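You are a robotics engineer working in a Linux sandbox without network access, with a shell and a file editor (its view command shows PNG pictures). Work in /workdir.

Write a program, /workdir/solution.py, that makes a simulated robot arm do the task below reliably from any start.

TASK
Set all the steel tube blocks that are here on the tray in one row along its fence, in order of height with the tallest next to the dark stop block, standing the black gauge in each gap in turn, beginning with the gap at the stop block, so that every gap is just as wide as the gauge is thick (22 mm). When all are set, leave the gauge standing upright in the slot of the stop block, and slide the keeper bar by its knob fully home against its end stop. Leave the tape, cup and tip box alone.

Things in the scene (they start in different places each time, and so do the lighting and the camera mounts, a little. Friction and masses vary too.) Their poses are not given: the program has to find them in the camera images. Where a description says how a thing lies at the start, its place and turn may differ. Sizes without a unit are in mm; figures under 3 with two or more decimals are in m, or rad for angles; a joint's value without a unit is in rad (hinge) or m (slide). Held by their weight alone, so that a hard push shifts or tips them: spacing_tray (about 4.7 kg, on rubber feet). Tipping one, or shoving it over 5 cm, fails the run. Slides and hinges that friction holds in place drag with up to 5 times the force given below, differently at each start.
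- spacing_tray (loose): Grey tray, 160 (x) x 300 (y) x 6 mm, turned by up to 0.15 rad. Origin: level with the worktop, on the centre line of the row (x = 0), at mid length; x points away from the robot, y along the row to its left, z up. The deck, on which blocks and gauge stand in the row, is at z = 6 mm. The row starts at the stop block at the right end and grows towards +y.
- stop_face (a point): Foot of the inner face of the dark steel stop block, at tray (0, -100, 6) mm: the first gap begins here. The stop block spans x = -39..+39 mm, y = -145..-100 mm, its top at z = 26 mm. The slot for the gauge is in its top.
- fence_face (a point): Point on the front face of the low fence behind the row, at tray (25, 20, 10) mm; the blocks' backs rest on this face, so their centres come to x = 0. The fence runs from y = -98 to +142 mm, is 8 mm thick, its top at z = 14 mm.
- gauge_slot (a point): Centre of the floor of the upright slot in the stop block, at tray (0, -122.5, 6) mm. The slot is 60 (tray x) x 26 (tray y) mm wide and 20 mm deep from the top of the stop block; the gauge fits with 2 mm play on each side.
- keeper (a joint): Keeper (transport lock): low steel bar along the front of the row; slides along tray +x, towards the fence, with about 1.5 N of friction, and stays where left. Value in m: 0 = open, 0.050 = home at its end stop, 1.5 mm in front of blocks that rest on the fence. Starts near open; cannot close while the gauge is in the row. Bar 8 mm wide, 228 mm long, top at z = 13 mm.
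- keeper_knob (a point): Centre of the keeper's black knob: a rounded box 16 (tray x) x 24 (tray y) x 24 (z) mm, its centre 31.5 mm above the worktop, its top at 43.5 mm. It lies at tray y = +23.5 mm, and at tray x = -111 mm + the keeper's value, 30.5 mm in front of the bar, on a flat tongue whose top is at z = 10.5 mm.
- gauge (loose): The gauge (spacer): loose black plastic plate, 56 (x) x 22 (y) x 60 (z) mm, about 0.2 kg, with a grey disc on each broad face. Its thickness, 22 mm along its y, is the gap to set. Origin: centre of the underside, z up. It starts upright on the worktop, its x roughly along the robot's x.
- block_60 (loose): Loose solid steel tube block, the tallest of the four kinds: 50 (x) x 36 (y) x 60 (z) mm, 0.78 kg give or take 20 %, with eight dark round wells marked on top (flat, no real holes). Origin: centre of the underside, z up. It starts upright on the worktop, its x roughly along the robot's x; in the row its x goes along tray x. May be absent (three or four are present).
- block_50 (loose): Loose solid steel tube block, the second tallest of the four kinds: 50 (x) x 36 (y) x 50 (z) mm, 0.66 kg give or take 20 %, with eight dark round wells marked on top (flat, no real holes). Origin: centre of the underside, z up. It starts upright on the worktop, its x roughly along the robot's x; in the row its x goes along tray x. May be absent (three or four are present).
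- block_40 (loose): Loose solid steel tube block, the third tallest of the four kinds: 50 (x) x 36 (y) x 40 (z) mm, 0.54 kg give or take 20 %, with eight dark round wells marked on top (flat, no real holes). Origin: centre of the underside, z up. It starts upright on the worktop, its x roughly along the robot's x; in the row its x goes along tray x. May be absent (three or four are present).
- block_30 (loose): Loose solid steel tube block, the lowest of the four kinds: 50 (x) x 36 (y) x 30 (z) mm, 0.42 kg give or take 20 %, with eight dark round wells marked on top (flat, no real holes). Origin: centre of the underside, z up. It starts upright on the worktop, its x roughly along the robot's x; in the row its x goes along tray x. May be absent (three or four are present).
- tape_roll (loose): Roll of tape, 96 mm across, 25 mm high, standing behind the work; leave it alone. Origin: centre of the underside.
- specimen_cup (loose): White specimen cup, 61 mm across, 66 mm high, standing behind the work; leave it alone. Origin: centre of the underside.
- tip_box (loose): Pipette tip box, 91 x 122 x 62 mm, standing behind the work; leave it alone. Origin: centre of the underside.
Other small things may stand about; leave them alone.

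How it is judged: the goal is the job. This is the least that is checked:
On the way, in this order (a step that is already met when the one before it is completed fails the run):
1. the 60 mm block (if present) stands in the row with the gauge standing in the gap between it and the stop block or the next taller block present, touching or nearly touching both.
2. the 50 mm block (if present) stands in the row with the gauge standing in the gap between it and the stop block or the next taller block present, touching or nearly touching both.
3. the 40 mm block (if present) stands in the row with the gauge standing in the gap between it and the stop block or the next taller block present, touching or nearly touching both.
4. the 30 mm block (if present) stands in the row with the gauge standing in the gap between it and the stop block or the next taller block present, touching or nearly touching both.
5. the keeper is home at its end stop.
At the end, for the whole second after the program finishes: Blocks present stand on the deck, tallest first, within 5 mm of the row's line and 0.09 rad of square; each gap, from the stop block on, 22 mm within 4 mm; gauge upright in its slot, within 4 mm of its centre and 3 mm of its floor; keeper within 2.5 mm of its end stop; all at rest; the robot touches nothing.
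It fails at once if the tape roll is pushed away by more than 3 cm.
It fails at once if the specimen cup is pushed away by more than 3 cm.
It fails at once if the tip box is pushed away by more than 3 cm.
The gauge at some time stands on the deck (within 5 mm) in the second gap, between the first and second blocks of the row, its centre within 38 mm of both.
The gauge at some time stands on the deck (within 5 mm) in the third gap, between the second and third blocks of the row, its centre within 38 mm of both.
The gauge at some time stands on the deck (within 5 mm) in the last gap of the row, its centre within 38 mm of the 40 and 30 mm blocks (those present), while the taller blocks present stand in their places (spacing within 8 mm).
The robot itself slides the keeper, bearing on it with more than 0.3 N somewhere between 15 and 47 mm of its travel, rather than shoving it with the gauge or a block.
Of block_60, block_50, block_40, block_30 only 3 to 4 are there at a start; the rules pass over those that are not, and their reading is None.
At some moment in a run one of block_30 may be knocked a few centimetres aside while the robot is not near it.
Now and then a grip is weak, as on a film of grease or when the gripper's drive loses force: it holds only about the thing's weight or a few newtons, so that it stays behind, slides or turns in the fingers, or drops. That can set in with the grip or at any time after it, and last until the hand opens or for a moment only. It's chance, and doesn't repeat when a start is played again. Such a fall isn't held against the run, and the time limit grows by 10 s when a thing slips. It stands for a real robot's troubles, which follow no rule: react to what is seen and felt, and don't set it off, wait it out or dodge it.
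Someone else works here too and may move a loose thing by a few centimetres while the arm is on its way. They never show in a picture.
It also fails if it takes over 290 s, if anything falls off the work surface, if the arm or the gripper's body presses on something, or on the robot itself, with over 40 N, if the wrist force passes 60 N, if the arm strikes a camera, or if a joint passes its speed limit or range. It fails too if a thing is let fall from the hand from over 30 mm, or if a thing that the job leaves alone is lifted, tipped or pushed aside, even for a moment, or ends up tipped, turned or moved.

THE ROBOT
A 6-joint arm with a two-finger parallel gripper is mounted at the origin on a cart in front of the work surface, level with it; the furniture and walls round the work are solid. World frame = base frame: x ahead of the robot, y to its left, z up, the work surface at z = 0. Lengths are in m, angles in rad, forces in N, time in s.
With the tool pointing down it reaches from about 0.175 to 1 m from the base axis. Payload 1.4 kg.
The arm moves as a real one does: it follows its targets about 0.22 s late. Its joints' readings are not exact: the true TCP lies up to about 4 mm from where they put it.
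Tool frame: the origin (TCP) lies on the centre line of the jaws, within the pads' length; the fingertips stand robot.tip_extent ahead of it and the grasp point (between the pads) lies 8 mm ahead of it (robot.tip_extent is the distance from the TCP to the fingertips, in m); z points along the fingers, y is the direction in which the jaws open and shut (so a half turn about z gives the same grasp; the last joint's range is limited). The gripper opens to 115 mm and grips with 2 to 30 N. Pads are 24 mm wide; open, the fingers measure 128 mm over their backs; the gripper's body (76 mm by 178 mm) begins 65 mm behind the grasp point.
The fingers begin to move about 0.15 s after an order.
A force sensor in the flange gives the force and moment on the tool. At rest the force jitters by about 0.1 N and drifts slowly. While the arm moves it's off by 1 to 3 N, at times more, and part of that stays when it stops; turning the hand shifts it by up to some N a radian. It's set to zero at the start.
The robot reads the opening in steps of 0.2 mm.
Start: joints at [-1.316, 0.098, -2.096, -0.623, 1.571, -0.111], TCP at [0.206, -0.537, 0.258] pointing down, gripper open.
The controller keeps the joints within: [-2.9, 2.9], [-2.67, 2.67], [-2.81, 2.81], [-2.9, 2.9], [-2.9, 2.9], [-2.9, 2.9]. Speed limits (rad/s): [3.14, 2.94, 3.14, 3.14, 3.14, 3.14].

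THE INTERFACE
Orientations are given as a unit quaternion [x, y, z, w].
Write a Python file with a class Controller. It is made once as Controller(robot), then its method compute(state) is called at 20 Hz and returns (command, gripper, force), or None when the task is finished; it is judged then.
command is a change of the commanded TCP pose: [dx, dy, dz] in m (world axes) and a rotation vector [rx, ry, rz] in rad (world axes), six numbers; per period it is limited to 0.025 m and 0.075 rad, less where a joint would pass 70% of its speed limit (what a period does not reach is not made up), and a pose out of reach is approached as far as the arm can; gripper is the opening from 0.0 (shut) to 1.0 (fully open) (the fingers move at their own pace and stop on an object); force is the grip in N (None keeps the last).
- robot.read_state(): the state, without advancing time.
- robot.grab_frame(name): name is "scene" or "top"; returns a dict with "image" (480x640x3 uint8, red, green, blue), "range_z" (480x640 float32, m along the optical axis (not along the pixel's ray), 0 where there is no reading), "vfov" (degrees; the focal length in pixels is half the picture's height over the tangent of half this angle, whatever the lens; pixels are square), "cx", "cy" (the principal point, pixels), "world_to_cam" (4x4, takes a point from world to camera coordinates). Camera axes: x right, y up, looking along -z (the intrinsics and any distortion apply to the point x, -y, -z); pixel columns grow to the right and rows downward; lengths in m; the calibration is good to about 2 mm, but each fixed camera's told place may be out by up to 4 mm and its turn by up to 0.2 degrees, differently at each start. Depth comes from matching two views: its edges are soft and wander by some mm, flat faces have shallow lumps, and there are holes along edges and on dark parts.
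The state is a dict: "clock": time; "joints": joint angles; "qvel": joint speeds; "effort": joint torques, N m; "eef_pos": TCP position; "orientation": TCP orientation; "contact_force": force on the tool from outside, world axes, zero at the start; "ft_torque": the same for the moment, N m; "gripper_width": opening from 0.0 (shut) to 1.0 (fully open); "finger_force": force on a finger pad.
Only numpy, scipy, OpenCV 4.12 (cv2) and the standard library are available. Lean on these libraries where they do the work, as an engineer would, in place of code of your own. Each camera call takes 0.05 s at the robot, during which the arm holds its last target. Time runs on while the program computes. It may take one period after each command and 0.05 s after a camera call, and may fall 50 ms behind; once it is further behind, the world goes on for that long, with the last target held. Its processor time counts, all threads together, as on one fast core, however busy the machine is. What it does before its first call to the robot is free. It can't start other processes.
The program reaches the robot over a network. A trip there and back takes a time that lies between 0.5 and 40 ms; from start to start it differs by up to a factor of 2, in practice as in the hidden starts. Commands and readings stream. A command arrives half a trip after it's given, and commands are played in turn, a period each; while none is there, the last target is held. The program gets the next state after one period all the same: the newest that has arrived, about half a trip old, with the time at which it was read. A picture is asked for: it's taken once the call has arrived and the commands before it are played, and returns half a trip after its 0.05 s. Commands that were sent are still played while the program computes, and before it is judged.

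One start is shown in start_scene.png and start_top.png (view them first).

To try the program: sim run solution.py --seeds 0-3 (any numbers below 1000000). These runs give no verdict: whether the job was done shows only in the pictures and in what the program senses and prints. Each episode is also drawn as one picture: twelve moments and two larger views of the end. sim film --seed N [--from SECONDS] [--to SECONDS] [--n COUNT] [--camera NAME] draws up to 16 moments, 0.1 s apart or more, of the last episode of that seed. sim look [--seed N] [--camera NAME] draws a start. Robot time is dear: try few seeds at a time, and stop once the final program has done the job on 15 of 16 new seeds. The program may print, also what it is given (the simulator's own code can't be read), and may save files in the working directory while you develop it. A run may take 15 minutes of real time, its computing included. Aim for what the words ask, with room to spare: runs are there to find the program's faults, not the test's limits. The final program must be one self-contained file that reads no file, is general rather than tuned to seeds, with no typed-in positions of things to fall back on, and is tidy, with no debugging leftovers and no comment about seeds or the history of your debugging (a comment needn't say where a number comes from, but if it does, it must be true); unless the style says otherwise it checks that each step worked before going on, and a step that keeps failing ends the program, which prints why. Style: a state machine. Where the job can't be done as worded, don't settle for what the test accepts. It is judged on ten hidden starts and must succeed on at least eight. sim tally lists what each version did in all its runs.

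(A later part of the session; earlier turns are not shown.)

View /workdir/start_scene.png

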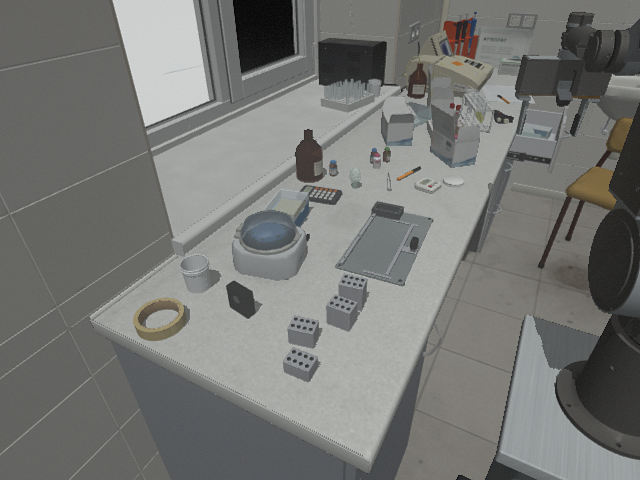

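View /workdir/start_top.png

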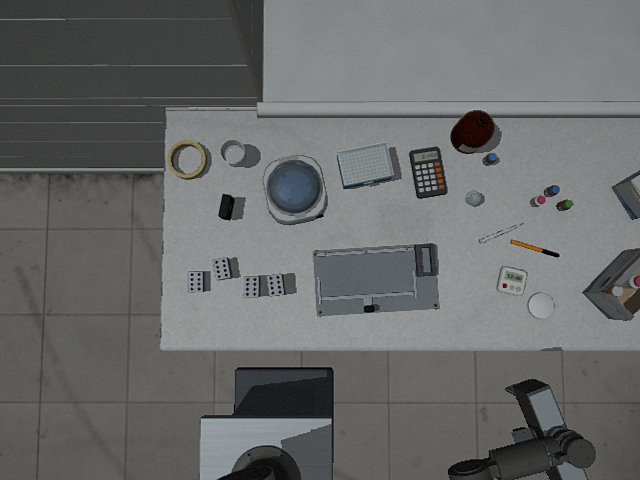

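```bash
cd /workdir; cat > exp1.py <<'E'
import numpy as np, pickle
from scipy.spatial.transform import Rotation as R
def down(th): return R.from_euler('z',th-np.pi/2)*R.from_euler('x',np.pi)
class Controller:
    def __init__(s,r): s.r=r; s.g=None; s.log=[]; s.fr={}; s.grip=1.; s.tag=''
    def compute(s,st):
        s.st=st
        if s.g is None: s.p=st['eef_pos'].copy(); s.R=R.from_quat(st['orientation']); s.g=s.run()
        try: c=next(s.g)
        except StopIteration:
            pickle.dump((s.log,s.fr),open('/workdir/exp1.pkl','wb')); return None
        s.p+=c[:3]; s.R=R.from_rotvec(c[3:])*s.R
        s.log.append((s.tag,st,s.p.copy()))
        return c,s.grip,30
    def wait(s,n):
        for i in range(n): yield np.zeros(6)
    def move(s,p,T,Rt=None):
        d=np.r_[np.array(p)-s.p,(Rt*s.R.inv()).as_rotvec() if Rt else np.zeros(3)]
        n=int(T*20);t=np.linspace(0,1,n+1);u=np.diff(t**3*(10-15*t+6*t*t))
        for k in u: yield d*k
    def probe(s,d,v,thr,mx):
        yield from s.wait(8); f0=s.st['contact_force']; d=np.array(d,float)
        for i in range(int(mx/v*20)):
            if -(s.st['contact_force']-f0)@d>thr: break
            yield np.r_[d*v/20,0,0,0]
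        yield from s.wait(15)
    def run(s):
        o=np.array([.5424,-.2483,0]);Z=R.from_euler('z',.03);W=lambda *a:o+Z.apply(a)
        s.grip=0.;s.tag='fast'
        yield from s.move(W(-.0,-.05,.15),2.,down(.03)); yield from s.wait(20)
        s.tag='dn'
        yield from s.move(W(-.0,-.07,.045),1.); yield from s.wait(20)
        s.tag='pz'; yield from s.probe([0,0,-1],.01,3,.04)
        s.tag='up'; yield from s.move(s.st['eef_pos']+[0,0,.009],.6)
        s.fr['a']=[s.r.grab_frame(k) for k in('scene','top')]
        s.tag='py'; yield from s.probe(Z.apply([0,-1,0]),.008,3,.04)
        s.tag='bk'; yield from s.move(s.st['eef_pos']+[0,.006,0],.6)
        s.tag='py2'; yield from s.probe(Z.apply([0,-1,0]),.003,1.5,.04)
        s.tag='bk2'; yield from s.move(s.st['eef_pos']+[0,.016,0],.6)
        s.tag='up2'; yield from s.move(s.p+[0,0,.12],1.)
        s.tag='open';s.grip=1.; yield from s.wait(30)
        s.tag='left'; yield from s.move([.5,.2,.15],1.6); yield from s.wait(20)
        s.fr['b']=[s.r.grab_frame(k) for k in('scene','top')]
        s.tag='ret'; yield from s.move([.3,0,.15],1.3); yield from s.wait(20)
        s.fr['c']=[s.r.grab_frame(k) for k in('scene','top')]
E
sim run exp1.py --seeds 0; cat > p1.py <<'E'
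import pickle,numpy as np,cv2
np.set_printoptions(precision=2,suppress=True,linewidth=200)
L,fr=pickle.load(open('exp1.pkl','rb'))
for i,(t,s,p) in enumerate(L):
    if i%3==0 or (t[0]=='p' and np.linalg.norm(s['contact_force']-L[i-1][1]['contact_force'])>.5): print(t,round(s['clock'],2),s['eef_pos']*1e3,(p-s['eef_pos'])*1e3,s['contact_force'],s['ft_torque'],round(s['gripper_width'],3))
cv2.imwrite('a.png',np.vstack([np.hstack([f['image'][...,::-1] for f in v]) for v in fr.values()]))
E
python3 p1.py
```

View /workdir/a.png

```text
seed 0: ran (33.15 s)
  peaks (forces smoothed over 0.04 s; joint_speed as a share of its limit): {'wrist_N': 35.51, 'joint_speed': 0.31}
seed 0 drawn, picture: /workdir/pics/film_9_0.png
1 run
fast 0.0 [ 205.49 -536.26  256.68] [ 0.05  0.04 -0.02] [0. 0. 0.] [-0. -0.  0.] 0.999
fast 0.14 [ 205.49 -536.26  256.68] [ 2.89  2.04 -0.91] [0.18 0.1  0.02] [-0.01 -0.01  0.01] 0.999
fast 0.29 [ 206.06 -536.1   256.75] [13.13  9.48 -4.39] [-0.08 -0.85 -0.35] [-0.02  0.03 -0.  ] 0.873
fast 0.44 [ 211.53 -533.04  255.85] [ 28.99  21.41 -10.21] [-0.64 -0.66  0.41] [-0.    0.04  0.  ] 0.669
fast 0.59 [ 225.26 -523.4   251.43] [ 47.12  34.19 -15.84] [-1.76  0.1  -1.13] [-0.02  0.03 -0.02] 0.461
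fast 0.74 [ 248.87 -507.09  244.73] [ 64.05  46.38 -21.91] [-2.6  -1.19 -0.13] [-0.02  0.03  0.  ] 0.255
fast 0.89 [ 282.27 -484.14  235.14] [ 76.58  55.74 -26.8 ] [-0.54 -1.25 -1.84] [-0.    0.02  0.  ] 0.049
fast 1.04 [ 323.35 -455.59  222.21] [ 82.86  60.48 -28.81] [0.86 0.59 0.69] [ 0.01  0.   -0.01] 0.004
fast 1.19 [ 368.78 -423.74  207.79] [ 81.99  59.97 -28.43] [ 1.68 -0.69 -0.15] [-0.02 -0.04  0.01] 0.004
fast 1.34 [ 414.21 -390.75  192.4 ] [ 74.5   53.67 -25.01] [ 0.69  0.28 -2.29] [-0.04 -0.04 -0.  ] 0.004
fast 1.49 [ 456.72 -360.7   178.89] [ 60.47  43.64 -20.47] [2.84 0.43 0.14] [-0.01 -0.09 -0.01] 0.004
fast 1.64 [ 492.21 -335.23  167.37] [ 42.69  30.62 -14.53] [ 3.36 -0.42  1.97] [-0.01 -0.11 -0.  ] 0.004
fast 1.79 [ 518.29 -316.32  158.82] [24.34 17.15 -8.42] [ 1.64 -0.13 -0.98] [-0.  -0.1  0. ] 0.004
fast 1.94 [ 534.13 -304.82  153.66] [ 9.77  6.55 -3.66] [ 3.84 -0.62 -0.55] [ 0.01 -0.11 -0.01] 0.004
fast 2.09 [ 541.09 -300.51  151.78] [ 2.81  2.23 -1.78] [ 2.57 -0.86 -0.66] [-0.02 -0.08 -0.01] 0.004
fast 2.24 [ 542.99 -299.64  151.49] [ 0.91  1.37 -1.49] [ 2.25 -0.98 -0.18] [-0.02 -0.07  0.  ] 0.004
fast 2.39 [ 543.54 -299.46  151.33] [ 0.36  1.18 -1.33] [ 2.27 -1.04 -0.88] [-0.03 -0.06  0.01] 0.004
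fast 2.54 [ 543.82 -299.27  151.08] [ 0.08  0.99 -1.08] [ 2.1  -1.09 -0.5 ] [-0.03 -0.07 -0.01] 0.004
fast 2.69 [ 543.96 -299.11  150.92] [-0.06  0.83 -0.92] [ 2.62 -0.97 -0.49] [-0.04 -0.07 -0.01] 0.004
fast 2.84 [ 544.04 -299.04  150.88] [-0.14  0.76 -0.88] [ 2.75 -1.16 -0.5 ] [-0.04 -0.08 -0.02] 0.004
dn 2.99 [ 544.08 -299.01  150.87] [-0.17  0.71 -0.99] [ 2.56 -1.06 -0.51] [-0.04 -0.08 -0.01] 0.004
dn 3.14 [ 544.09 -299.01  150.84] [-0.16 -0.43 -6.93] [ 2.82 -1.14 -0.42] [-0.03 -0.09 -0.01] 0.004
dn 3.29 [ 544.54 -299.32  149.66] [ -0.5   -3.66 -24.35] [ 2.51 -0.95  0.08] [-0.02 -0.09  0.01] 0.004
dn 3.44 [ 545.53 -301.06  140.88] [ -1.33  -7.21 -43.38] [ 2.41 -0.8   1.28] [-0.03 -0.08 -0.01] 0.004
dn 3.59 [ 545.28 -305.06  119.55] [ -0.92  -8.5  -49.86] [ 2.46 -0.25  0.12] [-0.02 -0.1  -0.01] 0.004
dn 3.74 [ 544.31 -309.48   91.22] [  0.16  -7.63 -40.14] [ 2.16 -1.43 -0.22] [-0.04 -0.08 -0.  ] 0.004
dn 3.89 [ 543.85 -313.8    65.51] [  0.65  -4.44 -20.39] [ 3.18 -0.81 -1.1 ] [-0.03 -0.1  -0.01] 0.004
dn 4.04 [ 543.59 -316.59   50.  ] [ 0.91 -1.68 -5.  ] [ 2.62 -0.82 -0.05] [-0.03 -0.1   0.  ] 0.004
dn 4.19 [ 544.51 -318.36   47.15] [-0.01  0.09 -2.15] [ 2.71 -1.   -0.21] [-0.02 -0.1  -0.  ] 0.004
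dn 4.34 [ 545.17 -319.08   47.66] [-0.67  0.81 -2.66] [ 2.64 -0.92 -0.62] [-0.03 -0.07  0.  ] 0.004
dn 4.49 [ 545.   -319.08   46.95] [-0.5   0.81 -1.95] [ 2.79 -0.68 -0.42] [-0.04 -0.11 -0.01] 0.004
dn 4.64 [ 544.77 -319.     46.23] [-0.28  0.73 -1.23] [ 2.74 -1.08 -0.08] [-0.02 -0.08  0.  ] 0.004
dn 4.79 [ 544.7  -318.98   45.98] [-0.2   0.71 -0.98] [ 2.45 -1.02 -0.14] [-0.02 -0.09 -0.  ] 0.004
dn 4.94 [ 544.73 -319.02   45.95] [-0.23  0.76 -0.95] [ 2.65 -0.88 -0.02] [-0.03 -0.07 -0.  ] 0.004
pz 5.09 [ 544.72 -319.02   45.91] [-0.22  0.75 -0.91] [ 2.56 -0.85 -0.2 ] [-0.03 -0.09 -0.01] 0.004
pz 5.24 [ 544.71 -319.02   45.89] [-0.21  0.75 -0.89] [ 2.37 -1.02 -0.08] [-0.04 -0.08  0.01] 0.004
pz 5.39 [ 544.71 -319.01   45.88] [-0.21  0.75 -1.38] [ 2.36 -0.98 -0.06] [-0.04 -0.08 -0.01] 0.004
pz 5.49 [ 544.71 -319.01   45.87] [-0.21  0.74 -2.37] [ 2.67 -1.11  0.06] [-0.05 -0.08 -0.  ] 0.004
pz 5.54 [ 544.73 -319.03   45.84] [-0.23  0.76 -2.84] [ 2.57 -1.18 -0.23] [-0.03 -0.09 -0.  ] 0.004
pz 5.59 [ 544.74 -319.03   45.69] [-0.24  0.76 -3.19] [ 2.02 -0.88 -0.06] [-0.04 -0.08  0.  ] 0.004
pz 5.69 [ 544.75 -319.04   45.01] [-0.25  0.77 -3.51] [ 2.59 -1.22  0.13] [-0.04 -0.08 -0.  ] 0.004
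pz 5.74 [ 544.73 -319.03   44.52] [-0.23  0.76 -3.52] [ 3.14 -1.17  0.42] [-0.04 -0.09 -0.01] 0.004
pz 5.84 [ 544.68 -318.99   43.46] [-0.18  0.72 -3.46] [ 3.17 -0.95 -0.23] [-0.02 -0.09 -0.  ] 0.004
pz 5.89 [ 544.66 -318.98   42.94] [-0.16  0.71 -3.44] [ 2.85 -1.2   0.13] [-0.02 -0.1   0.01] 0.004
pz 5.99 [ 544.65 -318.98   41.96] [-0.15  0.71 -3.46] [ 3.11 -0.41  0.02] [-0.02 -0.1  -0.01] 0.004
pz 6.04 [ 544.66 -318.98   41.48] [-0.16  0.71 -3.48] [ 2.92 -0.87  0.08] [-0.02 -0.1  -0.  ] 0.004
pz 6.09 [ 544.68 -318.99   41.01] [-0.18  0.72 -3.51] [ 3.   -0.52 -0.49] [-0.01 -0.08 -0.  ] 0.004
pz 6.14 [ 544.68 -318.99   40.53] [-0.18  0.72 -3.53] [ 2.62 -0.67 -0.11] [-0.03 -0.09  0.01] 0.004
pz 6.19 [ 544.69 -319.     40.05] [-0.19  0.73 -3.55] [ 2.85 -1.1  -0.22] [-0.03 -0.11  0.01] 0.004
pz 6.29 [ 544.69 -319.     39.06] [-0.19  0.73 -3.56] [ 2.62 -1.24 -0.04] [-0.01 -0.1  -0.01] 0.004
pz 6.34 [ 544.69 -319.     38.56] [-0.19  0.73 -3.56] [ 2.9  -0.75 -0.08] [-0.01 -0.1   0.01] 0.004
pz 6.44 [ 544.69 -319.     37.57] [-0.19  0.73 -3.57] [ 2.63 -0.76 -0.13] [-0.02 -0.1   0.  ] 0.004
pz 6.59 [ 544.69 -319.     36.07] [-0.19  0.73 -3.57] [ 2.56 -0.81 -0.13] [-0.04 -0.11  0.01] 0.004
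pz 6.69 [ 544.69 -319.     35.07] [-0.19  0.73 -3.57] [ 3.19 -0.51  0.17] [-0.01 -0.09  0.  ] 0.004
pz 6.74 [ 544.75 -319.04   34.73] [-0.25  0.77 -3.23] [-2.18  2.63  8.29] [0.58 0.78 0.02] 0.004
pz 6.79 [ 544.82 -319.09   34.6 ] [-0.32  0.82 -3.1 ] [-7.86  6.22 16.3 ] [1.29 1.81 0.05] 0.004
pz 6.84 [ 544.85 -319.11   34.54] [-0.35  0.84 -3.04] [-10.61   8.11  19.67] [1.64 2.31 0.05] 0.004
pz 6.89 [ 544.88 -319.12   34.49] [-0.38  0.86 -2.99] [-12.65   9.42  23.03] [1.92 2.69 0.07] 0.004
pz 6.94 [ 544.9  -319.14   34.46] [-0.4   0.87 -2.96] [-14.44  10.78  24.97] [2.15 3.02 0.08] 0.004
pz 6.99 [ 544.91 -319.15   34.44] [-0.41  0.88 -2.94] [-15.19  11.52  26.31] [2.29 3.19 0.08] 0.004
pz 7.04 [ 544.91 -319.15   34.43] [-0.41  0.88 -2.93] [-15.68  11.69  26.7 ] [2.31 3.23 0.06] 0.004
pz 7.14 [ 544.92 -319.15   34.42] [-0.42  0.88 -2.92] [-15.91  11.74  27.24] [2.36 3.3  0.08] 0.004
pz 7.19 [ 544.92 -319.15   34.42] [-0.42  0.88 -2.92] [-15.99  11.9   27.4 ] [2.37 3.31 0.07] 0.004
pz 7.34 [ 544.92 -319.15   34.42] [-0.42  0.89 -2.92] [-16.19  11.86  27.34] [2.38 3.3  0.08] 0.004
up 7.49 [ 544.92 -319.15   34.42] [-0.42  0.88 -2.86] [-16.22  12.01  27.43] [2.39 3.34 0.07] 0.004
up 7.64 [ 544.92 -319.15   34.41] [-0.33  0.7  -0.41] [-16.06  12.07  27.49] [2.37 3.35 0.07] 0.004
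up 7.79 [ 544.9  -319.14   34.45] [-0.13  0.29  4.84] [-14.2   10.95  24.56] [2.15 2.99 0.06] 0.004
up 7.94 [ 544.59 -319.04   35.43] [ 0.31 -0.08  7.56] [ 2.65 -0.7  -0.14] [-0.04 -0.09  0.01] 0.004
py 8.09 [ 544.82 -319.53   39.8 ] [0.1  0.38 3.61] [ 2.67 -0.29  0.08] [-0.02 -0.07 -0.01] 0.004
py 8.28 [ 545.39 -320.07   44.  ] [-0.47  0.92 -0.59] [ 2.62 -0.94 -0.13] [-0.04 -0.08 -0.01] 0.004
py 8.32 [ 545.36 -320.06   44.19] [-0.45  0.91 -0.77] [ 2.41 -1.57  0.16] [-0.05 -0.08 -0.  ] 0.004
py 8.38 [ 545.3  -320.02   44.17] [-0.38  0.87 -0.75] [ 2.46 -1.25 -0.38] [-0.04 -0.08 -0.01] 0.004
py 8.53 [ 545.2  -319.95   44.06] [-0.28  0.8  -0.64] [ 2.32 -1.01 -0.09] [-0.02 -0.09  0.01] 0.004
py 8.68 [ 545.2  -319.96   44.15] [-0.26  0.   -0.73] [ 2.42 -1.14 -0.28] [-0.02 -0.08 -0.01] 0.004
py 8.82 [ 545.13 -320.09   44.24] [-0.15 -1.06 -0.83] [ 2.55 -0.83 -0.47] [-0.03 -0.07  0.  ] 0.004
py 8.93 [ 544.86 -320.44   44.19] [ 0.14 -1.51 -0.77] [ 2.47 -0.91  0.12] [-0.03 -0.08  0.  ] 0.004
py 8.97 [ 544.84 -320.78   44.27] [ 0.17 -1.58 -0.86] [ 2.61 -1.62  0.03] [-0.04 -0.07 -0.01] 0.004
py 9.12 [ 545.27 -322.23   44.96] [-0.22 -1.32 -1.54] [ 2.59 -0.9   0.09] [-0.05 -0.09 -0.01] 0.004
py 9.28 [ 545.42 -323.5    45.06] [-0.34 -1.25 -1.64] [ 2.63 -0.6   0.52] [-0.02 -0.1   0.01] 0.004
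py 9.32 [ 545.37 -323.85   44.87] [-0.27 -1.3  -1.46] [ 2.87 -0.56  0.06] [-0.02 -0.1  -0.01] 0.004
py 9.43 [ 545.27 -324.55   44.51] [-0.15 -1.4  -1.09] [ 2.6  -0.73 -0.04] [-0.02 -0.08 -0.  ] 0.004
py 9.47 [ 545.26 -324.92   44.4 ] [-0.12 -1.43 -0.98] [ 2.99 -1.03 -0.21] [-0.03 -0.08 -0.03] 0.004
py 9.57 [ 545.27 -325.71   44.31] [-0.11 -1.44 -0.89] [ 2.78 -0.88 -0.37] [-0.03 -0.08 -0.  ] 0.004
py 9.62 [ 545.29 -326.11   44.3 ] [-0.12 -1.44 -0.88] [ 3.16 -0.79  0.11] [-0.03 -0.09 -0.  ] 0.004
py 9.68 [ 545.3  -326.52   44.3 ] [-0.12 -1.44 -0.88] [ 2.61 -1.58  0.18] [-0.04 -0.1   0.01] 0.004
py 9.72 [ 545.32 -326.91   44.3 ] [-0.13 -1.44 -0.88] [ 2.58 -1.21 -0.53] [-0.05 -0.09 -0.  ] 0.004
py 9.82 [ 545.35 -327.71   44.3 ] [-0.13 -1.44 -0.88] [ 3.1  -1.1  -0.13] [-0.03 -0.1  -0.01] 0.004
py 9.88 [ 545.35 -328.11   44.29] [-0.12 -1.44 -0.87] [ 2.68 -0.81  0.05] [-0.04 -0.08 -0.01] 0.004
py 9.97 [ 545.37 -328.91   44.28] [-0.12 -1.44 -0.86] [ 2.18 -1.12  0.19] [-0.04 -0.08 -0.01] 0.004
py 10.03 [ 545.38 -329.31   44.28] [-0.12 -1.44 -0.86] [ 2.29 -0.61 -0.75] [-0.03 -0.06  0.01] 0.004
py 10.07 [ 545.39 -329.71   44.27] [-0.12 -1.44 -0.85] [ 2.44 -0.48 -0.02] [-0.02 -0.06  0.  ] 0.004
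py 10.12 [ 545.41 -330.11   44.27] [-0.12 -1.44 -0.86] [ 3.01 -0.09 -0.21] [-0.02 -0.1   0.  ] 0.004
py 10.18 [ 545.42 -330.51   44.27] [-0.12 -1.44 -0.86] [ 3.03 -0.5  -0.06] [-0.01 -0.11 -0.  ] 0.004
py 10.22 [ 545.43 -330.91   44.27] [-0.12 -1.44 -0.86] [ 2.46 -0.55 -0.09] [-0.02 -0.1  -0.01] 0.004
py 10.28 [ 545.45 -331.31   44.27] [-0.12 -1.44 -0.85] [ 2.7  -1.31 -0.11] [-0.03 -0.1   0.01] 0.004
py 10.32 [ 545.45 -331.71   44.27] [-0.12 -1.44 -0.85] [ 2.92 -0.77  0.14] [-0.04 -0.1  -0.  ] 0.004
py 10.47 [ 545.49 -332.91   44.27] [-0.12 -1.44 -0.85] [ 3.05 -0.48 -0.1 ] [-0.01 -0.09  0.  ] 0.004
py 10.62 [ 545.53 -334.1    44.27] [-0.12 -1.45 -0.86] [ 2.87 -0.76  0.15] [-0.02 -0.09 -0.01] 0.004
py 10.78 [ 545.57 -335.3    44.27] [-0.12 -1.45 -0.85] [ 2.39 -0.76  0.23] [-0.03 -0.1   0.01] 0.004
py 10.93 [ 545.61 -336.5    44.27] [-0.12 -1.45 -0.86] [ 2.63 -0.73 -0.44] [-0.01 -0.09 -0.  ] 0.004
py 11.07 [ 545.64 -337.7    44.27] [-0.12 -1.45 -0.85] [ 2.46 -0.59 -0.77] [-0.02 -0.09 -0.01] 0.004
py 11.12 [ 545.65 -338.1    44.27] [-0.12 -1.45 -0.86] [ 2.4  -1.02 -0.47] [-0.02 -0.08  0.  ] 0.004
py 11.22 [ 545.68 -338.89   44.27] [-0.12 -1.45 -0.85] [ 2.61 -0.74 -0.45] [-0.03 -0.07 -0.01] 0.004
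py 11.28 [ 545.69 -339.29   44.27] [-0.12 -1.45 -0.86] [ 1.8  -0.81 -0.45] [-0.03 -0.06 -0.01] 0.004
py 11.38 [ 545.71 -340.1    44.27] [-0.12 -1.45 -0.85] [ 2.25 -1.08 -0.49] [-0.02 -0.07 -0.  ] 0.004
py 11.43 [ 545.72 -340.5    44.27] [-0.12 -1.45 -0.85] [ 2.67 -1.03 -0.85] [-0.02 -0.07 -0.02] 0.004
py 11.53 [ 545.75 -341.3    44.27] [-0.12 -1.45 -0.85] [ 2.53 -0.67 -0.52] [-0.   -0.08  0.  ] 0.004
py 11.62 [ 545.77 -342.1    44.27] [-0.13 -1.45 -0.86] [ 2.41 -0.63  0.22] [-0.02 -0.07 -0.01] 0.004
py 11.68 [ 545.78 -342.5    44.27] [-0.12 -1.44 -0.85] [ 2.57 -1.13 -0.05] [-0.01 -0.09 -0.01] 0.004
py 11.72 [ 545.79 -342.9    44.27] [-0.12 -1.45 -0.85] [ 3.05 -0.86  0.14] [-0.01 -0.12 -0.02] 0.004
py 11.82 [ 545.83 -343.69   44.27] [-0.13 -1.46 -0.86] [ 2.85 -0.72 -0.02] [-0.02 -0.1  -0.  ] 0.004
py 11.88 [ 545.84 -344.09   44.27] [-0.13 -1.45 -0.85] [ 2.81 -0.99 -0.54] [-0.02 -0.09  0.01] 0.004
py 11.93 [ 545.85 -344.49   44.27] [-0.13 -1.45 -0.85] [ 3.25 -0.88 -0.09] [-0.02 -0.12  0.01] 0.004
py 11.97 [ 545.86 -344.89   44.27] [-0.13 -1.45 -0.85] [ 3.24 -1.07 -0.53] [-0.03 -0.09 -0.  ] 0.004
py 12.07 [ 545.88 -345.69   44.27] [-0.13 -1.45 -0.85] [ 3.03 -0.51 -0.47] [-0.03 -0.1   0.  ] 0.004
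py 12.12 [ 545.9  -346.09   44.27] [-0.13 -1.45 -0.85] [ 3.2  -0.94 -0.22] [-0.03 -0.1   0.01] 0.004
py 12.18 [ 545.91 -346.49   44.27] [-0.13 -1.45 -0.86] [ 2.86 -0.85 -0.63] [-0.03 -0.09 -0.  ] 0.004
py 12.22 [ 545.92 -346.89   44.27] [-0.13 -1.46 -0.85] [ 2.61 -0.38 -0.18] [-0.02 -0.08  0.01] 0.004
py 12.28 [ 545.93 -347.29   44.27] [-0.13 -1.45 -0.86] [ 2.34 -0.25 -0.35] [ 0.01 -0.08  0.01] 0.004
py 12.43 [ 545.97 -348.49   44.27] [-0.13 -1.45 -0.85] [ 2.46 -0.26 -0.46] [-0.02 -0.07 -0.01] 0.004
py 12.47 [ 545.98 -348.89   44.27] [-0.13 -1.45 -0.85] [ 2.54 -0.38  0.2 ] [ 0.   -0.09  0.01] 0.004
py 12.53 [ 545.99 -349.29   44.27] [-0.13 -1.45 -0.85] [ 2.87 -0.27 -0.26] [-0.02 -0.11 -0.02] 0.004
py 12.57 [ 546.01 -349.69   44.27] [-0.13 -1.45 -0.85] [ 3.02 -0.22  0.02] [-0.01 -0.1   0.01] 0.004
py 12.72 [ 546.04 -350.89   44.27] [-0.13 -1.45 -0.86] [ 2.82 -0.43 -0.04] [-0.01 -0.08 -0.  ] 0.004
py 12.88 [ 546.08 -352.09   44.27] [-0.13 -1.45 -0.85] [ 2.74 -0.52 -0.  ] [-0.02 -0.09  0.  ] 0.004
py 12.93 [ 546.09 -352.49   44.27] [-0.13 -1.45 -0.85] [ 2.94 -1.02 -0.23] [-0.02 -0.11 -0.01] 0.004
py 13.03 [ 546.11 -353.28   44.27] [-0.13 -1.45 -0.85] [ 3.01 -1.31 -0.13] [-0.04 -0.09  0.  ] 0.004
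py 13.07 [ 546.12 -353.68   44.27] [-0.13 -1.45 -0.85] [ 3.4  -0.62 -0.11] [-0.03 -0.11 -0.01] 0.004
py 13.12 [ 546.13 -354.09   44.27] [-0.13 -1.45 -0.85] [ 2.79 -0.72  0.28] [-0.01 -0.11 -0.  ] 0.004
py 13.18 [ 546.15 -354.49   44.27] [-0.13 -1.45 -0.86] [ 2.73 -0.55  0.04] [-0.   -0.1   0.01] 0.004
py 13.22 [ 546.16 -354.89   44.27] [-0.13 -1.45 -0.86] [ 2.64 -1.08 -0.09] [-0.03 -0.1  -0.  ] 0.004
py 13.28 [ 546.17 -355.28   44.27] [-0.13 -1.45 -0.85] [ 2.52 -0.98 -0.75] [-0.04 -0.09  0.01] 0.004
py 13.32 [ 546.18 -355.68   44.27] [-0.13 -1.45 -0.85] [ 2.4  -1.3  -0.22] [-0.04 -0.08  0.01] 0.004
py 13.38 [ 546.2  -356.09   44.27] [-0.13 -1.45 -0.86] [ 2.51 -0.59 -0.26] [-0.02 -0.08 -0.01] 0.004
py 13.43 [ 546.21 -356.48   44.27] [-0.13 -1.45 -0.85] [ 2.28 -0.3   0.08] [-0.01 -0.06  0.  ] 0.004
py 13.47 [ 546.22 -356.88   44.27] [-0.12 -1.45 -0.85] [ 1.9  -0.53 -0.05] [-0.03 -0.06 -0.  ] 0.004
py 13.57 [ 546.24 -357.68   44.27] [-0.13 -1.45 -0.85] [ 2.59 -0.81 -0.39] [-0.01 -0.09 -0.  ] 0.004
py 13.62 [ 546.25 -358.09   44.27] [-0.14 -1.05 -0.85] [ 2.52 -1.02 -0.48] [-0.03 -0.1   0.01] 0.004
py 13.78 [ 546.3  -359.23   44.27] [-0.18  0.1  -0.86] [ 2.92 -0.83 -0.1 ] [-0.02 -0.09  0.  ] 0.004
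py 13.93 [ 546.31 -359.73   44.27] [-0.19  0.59 -0.85] [ 2.73 -0.7   0.18] [-0.03 -0.1  -0.01] 0.004
py 13.97 [ 546.29 -359.76   44.26] [-0.18  0.62 -0.84] [ 2.28 -0.48  0.26] [-0.03 -0.08  0.01] 0.004
py 14.07 [ 546.29 -359.78   44.26] [-0.17  0.65 -0.84] [ 2.67 -0.41 -0.09] [-0.   -0.08 -0.  ] 0.004
py 14.22 [ 546.3  -359.81   44.28] [-0.18  0.67 -0.86] [ 2.55 -0.17 -0.01] [ 0.   -0.06  0.  ] 0.004
bk 14.38 [ 546.32 -359.84   44.29] [-0.2   0.73 -0.87] [ 2.46 -0.41  0.14] [-0.01 -0.1   0.01] 0.004
bk 14.53 [ 546.32 -359.85   44.3 ] [-0.16  1.82 -0.7 ] [ 2.39 -0.5   0.16] [ 0.01 -0.08 -0.  ] 0.004
bk 14.68 [ 546.32 -359.85   44.3 ] [-0.07  4.17 -0.31] [ 2.57 -0.52 -0.11] [-0.02 -0.08  0.01] 0.004
bk 14.82 [ 546.05 -358.97   43.88] [0.26 4.94 0.38] [ 2.4  -0.74  0.09] [-0.05 -0.1  -0.01] 0.004
py2 14.97 [ 545.87 -356.33   43.96] [0.45 2.49 0.33] [ 2.47 -0.64 -0.34] [-0.02 -0.08  0.01] 0.004
py2 15.07 [ 546.2  -355.31   44.64] [ 0.12  1.47 -0.35] [ 2.43 -1.1   0.25] [-0.04 -0.08 -0.01] 0.004
py2 15.12 [ 546.35 -355.05   44.9 ] [-0.04  1.21 -0.6 ] [ 2.11 -0.91  0.11] [-0.04 -0.09 -0.01] 0.004
py2 15.28 [ 546.53 -354.73   45.13] [-0.21  0.89 -0.83] [ 2.59 -1.38 -0.02] [-0.04 -0.08 -0.  ] 0.004
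py2 15.43 [ 546.48 -354.61   45.07] [-0.16  0.47 -0.77] [ 2.62 -1.4   0.04] [-0.04 -0.09 -0.01] 0.004
py2 15.57 [ 546.48 -354.6    45.06] [-0.14  0.01 -0.76] [ 2.36 -1.47  0.17] [-0.04 -0.09 -0.02] 0.004
py2 15.62 [ 546.48 -354.6    45.06] [-0.14 -0.14 -0.77] [ 2.55 -1.17 -0.2 ] [-0.06 -0.07 -0.  ] 0.004
py2 15.72 [ 546.47 -354.6    45.06] [-0.12 -0.44 -0.76] [ 2.38 -1.48 -0.12] [-0.06 -0.07 -0.01] 0.004
py2 15.88 [ 546.54 -354.65   45.11] [-0.18 -0.84 -0.82] [ 2.41 -1.23 -0.02] [-0.05 -0.09 -0.  ] 0.004
py2 15.93 [ 546.7  -354.78   45.25] [-0.33 -0.86 -0.96] [ 2.59 -0.66 -0.71] [-0.03 -0.1  -0.  ] 0.004
py2 15.97 [ 546.86 -355.03   45.43] [-0.49 -0.76 -1.14] [ 2.48 -0.36 -0.33] [-0.01 -0.08  0.01] 0.004
py2 16.02 [ 546.97 -355.35   45.61] [-0.59 -0.59 -1.32] [ 2.8  -1.24 -0.04] [-0.03 -0.09  0.  ] 0.004
py2 16.18 [ 546.93 -356.18   45.86] [-0.54 -0.21 -1.56] [ 2.56 -0.81 -0.24] [-0.03 -0.1   0.01] 0.004
py2 16.32 [ 546.8  -356.79   45.77] [-0.39 -0.04 -1.48] [ 2.34 -0.89  0.14] [-0.02 -0.07 -0.  ] 0.004
py2 16.48 [ 546.64 -357.22   45.35] [-0.22 -0.07 -1.06] [ 2.75 -0.51 -0.24] [-0.01 -0.1  -0.01] 0.004
py2 16.62 [ 546.6  -357.65   45.19] [-0.17 -0.09 -0.9 ] [ 2.71 -0.54 -0.35] [-0.02 -0.08  0.  ] 0.004
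py2 16.77 [ 546.62 -358.1    45.18] [-0.17 -0.08 -0.89] [ 2.6  -0.52 -0.36] [-0.02 -0.06 -0.01] 0.004
py2 16.93 [ 546.63 -358.55   45.16] [-0.17 -0.09 -0.87] [ 3.15 -0.94 -0.41] [-0.02 -0.11 -0.02] 0.004
py2 17.07 [ 546.64 -358.99   45.16] [-0.17 -0.09 -0.86] [ 2.91 -0.62  0.03] [-0.03 -0.1   0.  ] 0.004
py2 17.23 [ 546.65 -359.45   45.15] [-0.17 -0.09 -0.86] [ 2.81 -1.01 -0.18] [-0.03 -0.1   0.01] 0.004
py2 17.38 [ 546.67 -359.89   45.15] [-0.16 -0.09 -0.85] [ 2.84 -1.17 -0.42] [-0.04 -0.08 -0.01] 0.004
py2 17.52 [ 546.68 -360.34   45.15] [-0.16 -0.09 -0.86] [ 2.46 -1.18 -0.62] [-0.04 -0.09 -0.01] 0.004
py2 17.68 [ 546.69 -360.79   45.15] [-0.16 -0.09 -0.85] [ 2.22 -1.19 -0.9 ] [-0.03 -0.07 -0.  ] 0.004
py2 17.82 [ 546.71 -361.24   45.15] [-0.17 -0.09 -0.86] [ 2.54 -0.77 -0.42] [-0.04 -0.07  0.  ] 0.004
py2 17.98 [ 546.72 -361.69   45.15] [-0.17 -0.09 -0.86] [ 2.43 -0.51 -0.09] [-0.03 -0.1   0.01] 0.004
py2 18.02 [ 546.73 -361.84   45.15] [-0.17 -0.09 -0.86] [ 2.9  -0.71 -0.03] [-0.03 -0.09 -0.01] 0.004
py2 18.12 [ 546.73 -362.14   45.15] [-0.17 -0.09 -0.86] [ 2.86 -0.47 -0.13] [-0.03 -0.1  -0.  ] 0.004
py2 18.23 [ 546.74 -362.44   45.15] [-0.17 -0.09 -0.86] [ 2.63 -1.12 -0.3 ] [-0.03 -0.1  -0.01] 0.004
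py2 18.27 [ 546.74 -362.59   45.15] [-0.16 -0.09 -0.85] [ 2.64 -0.76 -0.39] [-0.03 -0.08 -0.01] 0.004
py2 18.43 [ 546.76 -363.04   45.15] [-0.16 -0.09 -0.85] [ 2.63 -0.95  0.09] [-0.04 -0.08  0.  ] 0.004
py2 18.57 [ 546.77 -363.49   45.15] [-0.16 -0.09 -0.86] [ 2.8  -0.91  0.4 ] [-0.03 -0.1  -0.  ] 0.004
py2 18.62 [ 546.78 -363.64   45.15] [-0.16 -0.09 -0.85] [ 2.63 -0.64 -0.53] [-0.02 -0.09 -0.01] 0.004
py2 18.68 [ 546.79 -363.79   45.15] [-0.17 -0.09 -0.86] [ 2.9  -0.68 -0.08] [-0.02 -0.09 -0.  ] 0.004
py2 18.73 [ 546.79 -363.94   45.15] [-0.16 -0.09 -0.85] [ 2.48 -0.66 -0.23] [-0.02 -0.1   0.01] 0.004
py2 18.88 [ 546.8  -364.39   45.15] [-0.16 -0.09 -0.85] [ 2.7  -0.8  -0.36] [-0.03 -0.1  -0.  ] 0.004
py2 19.02 [ 546.81 -364.84   45.15] [-0.16 -0.09 -0.85] [ 2.98 -1.19 -0.42] [-0.03 -0.1  -0.01] 0.004
py2 19.18 [ 546.83 -365.29   45.15] [-0.16 -0.09 -0.86] [ 2.83 -0.47 -0.19] [-0.02 -0.1   0.01] 0.004
py2 19.32 [ 546.84 -365.74   45.15] [-0.17 -0.09 -0.86] [ 2.76 -0.57 -0.54] [-0.02 -0.09 -0.  ] 0.004
py2 19.48 [ 546.85 -366.19   45.15] [-0.16 -0.09 -0.86] [ 2.68 -0.71 -0.62] [-0.01 -0.1  -0.  ] 0.004
py2 19.57 [ 546.86 -366.49   45.15] [-0.16 -0.09 -0.85] [ 3.24 -0.37 -0.15] [-0.01 -0.09 -0.01] 0.004
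py2 19.62 [ 546.87 -366.64   45.15] [-0.17 -0.09 -0.86] [ 3.19 -0.17 -0.16] [-0.02 -0.1  -0.01] 0.004
py2 19.77 [ 546.88 -367.09   45.15] [-0.16 -0.09 -0.85] [ 2.8  -0.44  0.1 ] [-0.01 -0.09  0.01] 0.004
py2 19.93 [ 546.89 -367.54   45.15] [-0.16 -0.09 -0.85] [ 2.9  -0.63  0.17] [-0.04 -0.12  0.01] 0.004
py2 20.07 [ 546.91 -367.99   45.15] [-0.16 -0.09 -0.86] [ 2.96 -0.15  0.02] [ 0.01 -0.09  0.01] 0.004
py2 20.23 [ 546.92 -368.44   45.15] [-0.16 -0.09 -0.86] [ 2.57 -0.38 -0.12] [-0.02 -0.08 -0.  ] 0.004
py2 20.27 [ 546.92 -368.59   45.15] [-0.16 -0.09 -0.85] [ 2.83 -0.79 -0.23] [-0.01 -0.1   0.  ] 0.004
py2 20.38 [ 546.93 -368.89   45.15] [-0.16 -0.09 -0.85] [ 2.82 -0.94 -0.14] [-0.03 -0.1   0.  ] 0.004
py2 20.52 [ 546.95 -369.34   45.15] [-0.16 -0.09 -0.86] [ 3.22 -0.95 -0.12] [-0.04 -0.11 -0.01] 0.004
py2 20.68 [ 546.96 -369.79   45.15] [-0.16 -0.09 -0.86] [ 3.32 -0.66 -0.51] [-0.03 -0.1  -0.  ] 0.004
py2 20.82 [ 546.97 -370.24   45.15] [-0.16 -0.09 -0.86] [ 2.81 -0.85  0.06] [-0.02 -0.1   0.  ] 0.004
py2 20.93 [ 546.98 -370.54   45.15] [-0.16 -0.09 -0.86] [ 2.54 -0.62 -0.54] [-0.01 -0.08 -0.  ] 0.004
py2 20.98 [ 546.99 -370.69   45.15] [-0.16 -0.09 -0.86] [ 2.91 -0.67 -0.38] [-0.01 -0.09 -0.  ] 0.004
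py2 21.12 [ 547.   -371.14   45.15] [-0.16 -0.09 -0.86] [ 2.69 -0.6  -0.07] [-0.02 -0.08  0.01] 0.004
py2 21.23 [ 547.01 -371.44   45.15] [-0.16 -0.09 -0.85] [ 3.1  -0.75  0.13] [-0.02 -0.09 -0.  ] 0.004
py2 21.27 [ 547.01 -371.59   45.15] [-0.16 -0.09 -0.86] [ 2.82 -0.32  0.23] [-0.02 -0.11  0.01] 0.004
py2 21.38 [ 547.02 -371.89   45.15] [-0.16 -0.09 -0.86] [ 2.52 -0.43  0.54] [-0.02 -0.09  0.  ] 0.004
py2 21.43 [ 547.03 -372.04   45.15] [-0.16 -0.09 -0.85] [ 2.98 -0.05  0.08] [-0.01 -0.09  0.01] 0.004
py2 21.57 [ 547.04 -372.49   45.15] [-0.16 -0.09 -0.85] [ 2.91 -0.12 -0.35] [ 0.   -0.09  0.01] 0.004
py2 21.73 [ 547.05 -372.94   45.15] [-0.16 -0.09 -0.85] [ 2.91 -0.37 -0.19] [-0.   -0.1   0.01] 0.004
py2 21.88 [ 547.07 -373.39   45.15] [-0.16 -0.09 -0.85] [ 2.82 -0.63 -0.4 ] [-0.   -0.11  0.  ] 0.004
py2 21.93 [ 547.07 -373.54   45.15] [-0.16 -0.09 -0.85] [ 2.88 -0.22  0.22] [-0.02 -0.1   0.01] 0.004
py2 22.02 [ 547.08 -373.84   45.15] [-0.16 -0.09 -0.85] [ 2.76 -0.29 -0.07] [-0.02 -0.1   0.  ] 0.004
py2 22.18 [ 547.1  -374.29   45.15] [-0.16 -0.09 -0.86] [ 2.58 -0.53 -0.09] [-0.01 -0.07  0.  ] 0.004
py2 22.32 [ 547.11 -374.74   45.15] [-0.16 -0.09 -0.86] [ 2.83 -0.31 -0.26] [-0.02 -0.1   0.01] 0.004
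py2 22.48 [ 547.12 -375.19   45.15] [-0.16 -0.09 -0.86] [ 3.09 -0.32 -0.15] [-0.01 -0.1   0.01] 0.004
py2 22.62 [ 547.13 -375.64   45.15] [-0.16 -0.09 -0.85] [ 2.77 -0.75 -0.25] [-0.02 -0.1   0.01] 0.004
py2 22.77 [ 547.15 -376.09   45.15] [-0.16 -0.09 -0.86] [ 2.96 -0.71 -0.54] [-0.01 -0.1   0.  ] 0.004
py2 22.82 [ 547.15 -376.24   45.15] [-0.16  0.06 -0.85] [ 3.04  0.18 -0.53] [-0.   -0.09 -0.  ] 0.004
py2 22.93 [ 547.16 -376.54   45.15] [-0.18  0.36 -0.85] [ 2.91 -0.2   0.07] [-0.   -0.09 -0.01] 0.004
py2 23.07 [ 547.17 -376.83   45.15] [-0.19  0.65 -0.86] [ 2.91 -1.02  0.21] [-0.04 -0.08  0.01] 0.004
py2 23.23 [ 547.17 -376.87   45.15] [-0.18  0.7  -0.85] [ 2.62 -0.53 -0.05] [-0.03 -0.09 -0.01] 0.004
py2 23.38 [ 547.17 -376.88   45.15] [-0.18  0.71 -0.86] [ 2.77 -0.63 -0.19] [-0.03 -0.09 -0.  ] 0.004
py2 23.52 [ 547.17 -376.89   45.15] [-0.18  0.71 -0.86] [ 2.72 -0.71  0.12] [-0.02 -0.1   0.01] 0.004
bk2 23.68 [ 547.17 -376.89   45.15] [-0.17  2.29 -0.77] [ 2.73 -0.99  0.11] [-0.02 -0.08  0.02] 0.004
bk2 23.82 [ 547.17 -376.89   45.15] [-0.09  8.36 -0.43] [ 2.94 -0.69  0.12] [-0.03 -0.11 -0.  ] 0.004
bk2 23.98 [ 546.77 -374.36   44.41] [ 0.39 11.88  0.66] [ 2.86 -1.67 -0.57] [-0.06 -0.08  0.  ] 0.004
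bk2 24.12 [ 546.7  -367.95   44.79] [0.47 7.06 0.37] [ 3.14 -0.67 -0.43] [-0.03 -0.09 -0.  ] 0.004
up2 24.27 [ 547.21 -363.38   45.84] [-0.04  2.49  2.51] [ 3.13 -1.13 -0.01] [-0.02 -0.11 -0.01] 0.004
up2 24.43 [ 547.47 -362.11   46.74] [-0.3   1.22 17.98] [ 2.73 -1.54  0.36] [-0.03 -0.09 -0.01] 0.004
up2 24.57 [ 546.87 -361.47   52.86] [ 0.3   0.58 41.12] [ 3.48 -0.93 -0.74] [-0.03 -0.08 -0.  ] 0.004
up2 24.73 [ 547.02 -361.52   72.7 ] [ 0.16  0.63 54.36] [ 0.61 -0.56 -0.41] [-0.04 -0.08  0.01] 0.004
up2 24.88 [ 547.23 -361.63  102.53] [-0.06  0.74 50.2 ] [ 2.16 -0.02 -0.05] [-0.04 -0.09 -0.01] 0.004
up2 25.02 [ 547.59 -361.86  133.61] [-0.42  0.97 30.51] [ 3.03 -1.36 -1.32] [-0.03 -0.08 -0.01] 0.004
open 25.18 [ 547.99 -362.14  156.44] [-0.82  1.25  8.71] [ 2.11 -1.65  0.15] [-0.03 -0.08  0.  ] 0.004
open 25.32 [ 547.65 -361.85  164.11] [-0.48  0.96  1.05] [ 2.3  -0.44  0.17] [-0.   -0.09  0.02] 0.004
open 25.48 [ 546.95 -361.28  163.82] [0.22 0.4  1.33] [ 3.07 -0.72 -0.38] [-0.02 -0.1  -0.  ] 0.132
open 25.62 [ 547.02 -361.34  164.37] [0.15 0.45 0.78] [ 2.72 -1.22  0.04] [-0.02 -0.08 -0.  ] 0.336
open 25.77 [ 547.25 -361.52  165.39] [-0.08  0.63 -0.23] [ 2.66 -0.65  0.42] [-0.03 -0.09  0.01] 0.542
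open 25.93 [ 547.3  -361.57  165.78] [-0.13  0.68 -0.62] [ 2.67 -0.99  0.23] [-0.02 -0.09 -0.02] 0.75
open 26.07 [ 547.32 -361.59  165.89] [-0.15  0.7  -0.74] [ 2.86 -0.94  0.25] [-0.01 -0.1   0.  ] 0.954
open 26.23 [ 547.34 -361.6   165.96] [-0.17  0.72 -0.8 ] [ 2.73 -0.92  0.25] [-0.04 -0.1  -0.  ] 0.998
open 26.38 [ 547.35 -361.61  165.99] [-0.18  0.72 -0.84] [ 2.83 -1.    0.12] [-0.05 -0.09 -0.01] 0.999
open 26.52 [ 547.35 -361.61  166.  ] [-0.18  0.72 -0.85] [ 2.55 -0.89  0.15] [-0.04 -0.09 -0.01] 0.999
left 26.68 [ 547.36 -361.61  166.01] [-0.2   0.89 -0.86] [ 2.63 -1.09 -0.  ] [-0.05 -0.07 -0.01] 0.999
left 26.82 [ 547.36 -361.61  166.02] [-0.95  9.72 -1.11] [ 2.35 -1.36 -0.01] [-0.04 -0.09 -0.  ] 0.999
left 26.98 [ 547.64 -359.44  166.39] [-3.93 39.69 -2.35] [ 2.29 -1.7   0.08] [-0.06 -0.09 -0.  ] 0.999
left 27.12 [ 546.29 -343.56  165.5 ] [-7.61 83.64 -3.07] [ 3.35 -1.73 -0.7 ] [-0.11 -0.08 -0.01] 0.999
left 27.27 [ 543.26 -304.35  164.17] [-11.57 127.6   -3.99] [ 3.68 -2.41 -1.52] [-0.09 -0.09  0.01] 0.999
left 27.43 [ 538.81 -242.37  162.82] [-15.22 161.93  -5.24] [ 1.67 -1.55 -0.17] [-0.05 -0.09 -0.  ] 0.999
left 27.57 [ 533.07 -170.28  161.25] [-17.59 186.14  -6.27] [2.07 0.25 0.32] [-0.03 -0.08 -0.02] 0.999
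left 27.73 [527.05 -96.29 159.49] [-18.56 195.33  -6.76] [ 1.38 -0.65 -0.99] [-0.04 -0.05 -0.02] 0.999
left 27.88 [520.78 -22.09 157.52] [-17.32 180.96  -6.41] [ 1.69 -3.2   0.26] [-0.04 -0.08 -0.02] 0.999
left 28.02 [514.49  47.74 155.79] [-13.73 143.26  -5.55] [3.89 0.27 0.84] [ 0.01 -0.09 -0.02] 0.999
left 28.18 [508.61  99.69 154.55] [ -8.6  100.15  -4.54] [ 3.01  0.08 -0.93] [ 0.03 -0.07 -0.01] 0.999
left 28.32 [505.37 127.57 153.53] [-5.37 72.43 -3.53] [2.49 0.06 0.44] [ 0.01 -0.09  0.01] 0.999
left 28.48 [504.96 136.18 153.04] [-4.96 63.82 -3.04] [ 2.42 -1.56 -0.31] [-0.03 -0.08 -0.01] 0.999
left 28.62 [505.18 137.68 152.67] [-5.18 62.32 -2.67] [ 3.08 -0.95 -0.6 ] [-0.03 -0.12 -0.  ] 0.999
left 28.77 [505.26 138.23 152.54] [-5.26 61.77 -2.54] [ 2.82 -0.48 -0.19] [-0.01 -0.12 -0.01] 0.999
left 28.93 [505.27 138.67 152.51] [-5.27 61.33 -2.51] [ 2.82 -0.96  0.04] [-0.02 -0.09  0.01] 0.999
left 29.07 [505.25 138.96 152.49] [-5.25 61.04 -2.49] [ 3.01 -1.17 -0.12] [-0.03 -0.09 -0.  ] 0.999
left 29.23 [505.24 139.09 152.48] [-5.24 60.91 -2.48] [ 2.41 -1.48 -0.3 ] [-0.03 -0.09 -0.  ] 0.999
ret 29.51 [505.24 139.15 152.48] [-7.8  58.29 -2.48] [ 2.6  -1.03 -0.23] [-0.03 -0.1   0.01] 0.999
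ret 29.66 [505.11 139.03 152.45] [-21.97  44.11  -2.45] [ 3.29 -1.09 -0.52] [-0.02 -0.11  0.  ] 0.999
ret 29.81 [498.92 132.92 151.81] [-44.77  21.24  -1.81] [ 3.15  1.04 -0.21] [ 0.02 -0.13  0.  ] 0.999
ret 29.96 [480.56 114.24 151.85] [-66.19   0.12  -1.85] [ 3.85  1.07 -0.89] [ 0.   -0.12 -0.  ] 0.999
ret 30.11 [450.13  82.88 152.23] [-78.53 -11.28  -2.23] [ 1.86 -0.89  0.89] [ 0.01 -0.13  0.01] 0.999
ret 30.26 [411.02  43.01 152.79] [-76.34  -8.33  -2.79] [ 3.6   0.53 -1.2 ] [-0.02 -0.11  0.  ] 0.999
ret 30.41 [370.67   2.72 153.29] [-60.23   7.71  -3.29] [ 4.56 -1.54 -0.08] [-0.04 -0.1   0.01] 0.999
ret 30.56 [337.37 -29.86 153.57] [-36.56  30.67  -3.57] [ 2.13 -2.37  0.51] [-0.07 -0.06  0.01] 0.999
ret 30.71 [316.58 -50.01 153.66] [-16.58  50.01  -3.66] [ 1.16 -0.9   0.41] [-0.05 -0.06 -0.01] 0.999
ret 30.86 [308.25 -58.19 153.37] [-8.25 58.19 -3.37] [ 2.26 -0.67 -0.02] [-0.03 -0.08  0.01] 0.999
ret 31.01 [306.38 -60.06 152.57] [-6.38 60.06 -2.57] [ 3.1  -0.73 -0.28] [-0.04 -0.11 -0.01] 0.999
ret 31.16 [305.54 -60.31 152.04] [-5.54 60.31 -2.04] [ 3.01 -0.5   0.  ] [-0.02 -0.1   0.01] 0.999
ret 31.31 [305.35 -60.54 152.25] [-5.35 60.54 -2.25] [ 3.61 -0.56 -0.35] [-0.03 -0.1   0.02] 0.999
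ret 31.46 [305.33 -60.72 152.44] [-5.33 60.72 -2.44] [ 2.95 -0.66 -0.06] [-0.01 -0.1  -0.01] 0.999
ret 31.61 [305.27 -60.81 152.46] [-5.27 60.81 -2.46] [ 3.14 -0.55 -0.02] [-0.03 -0.1  -0.  ] 0.999
```

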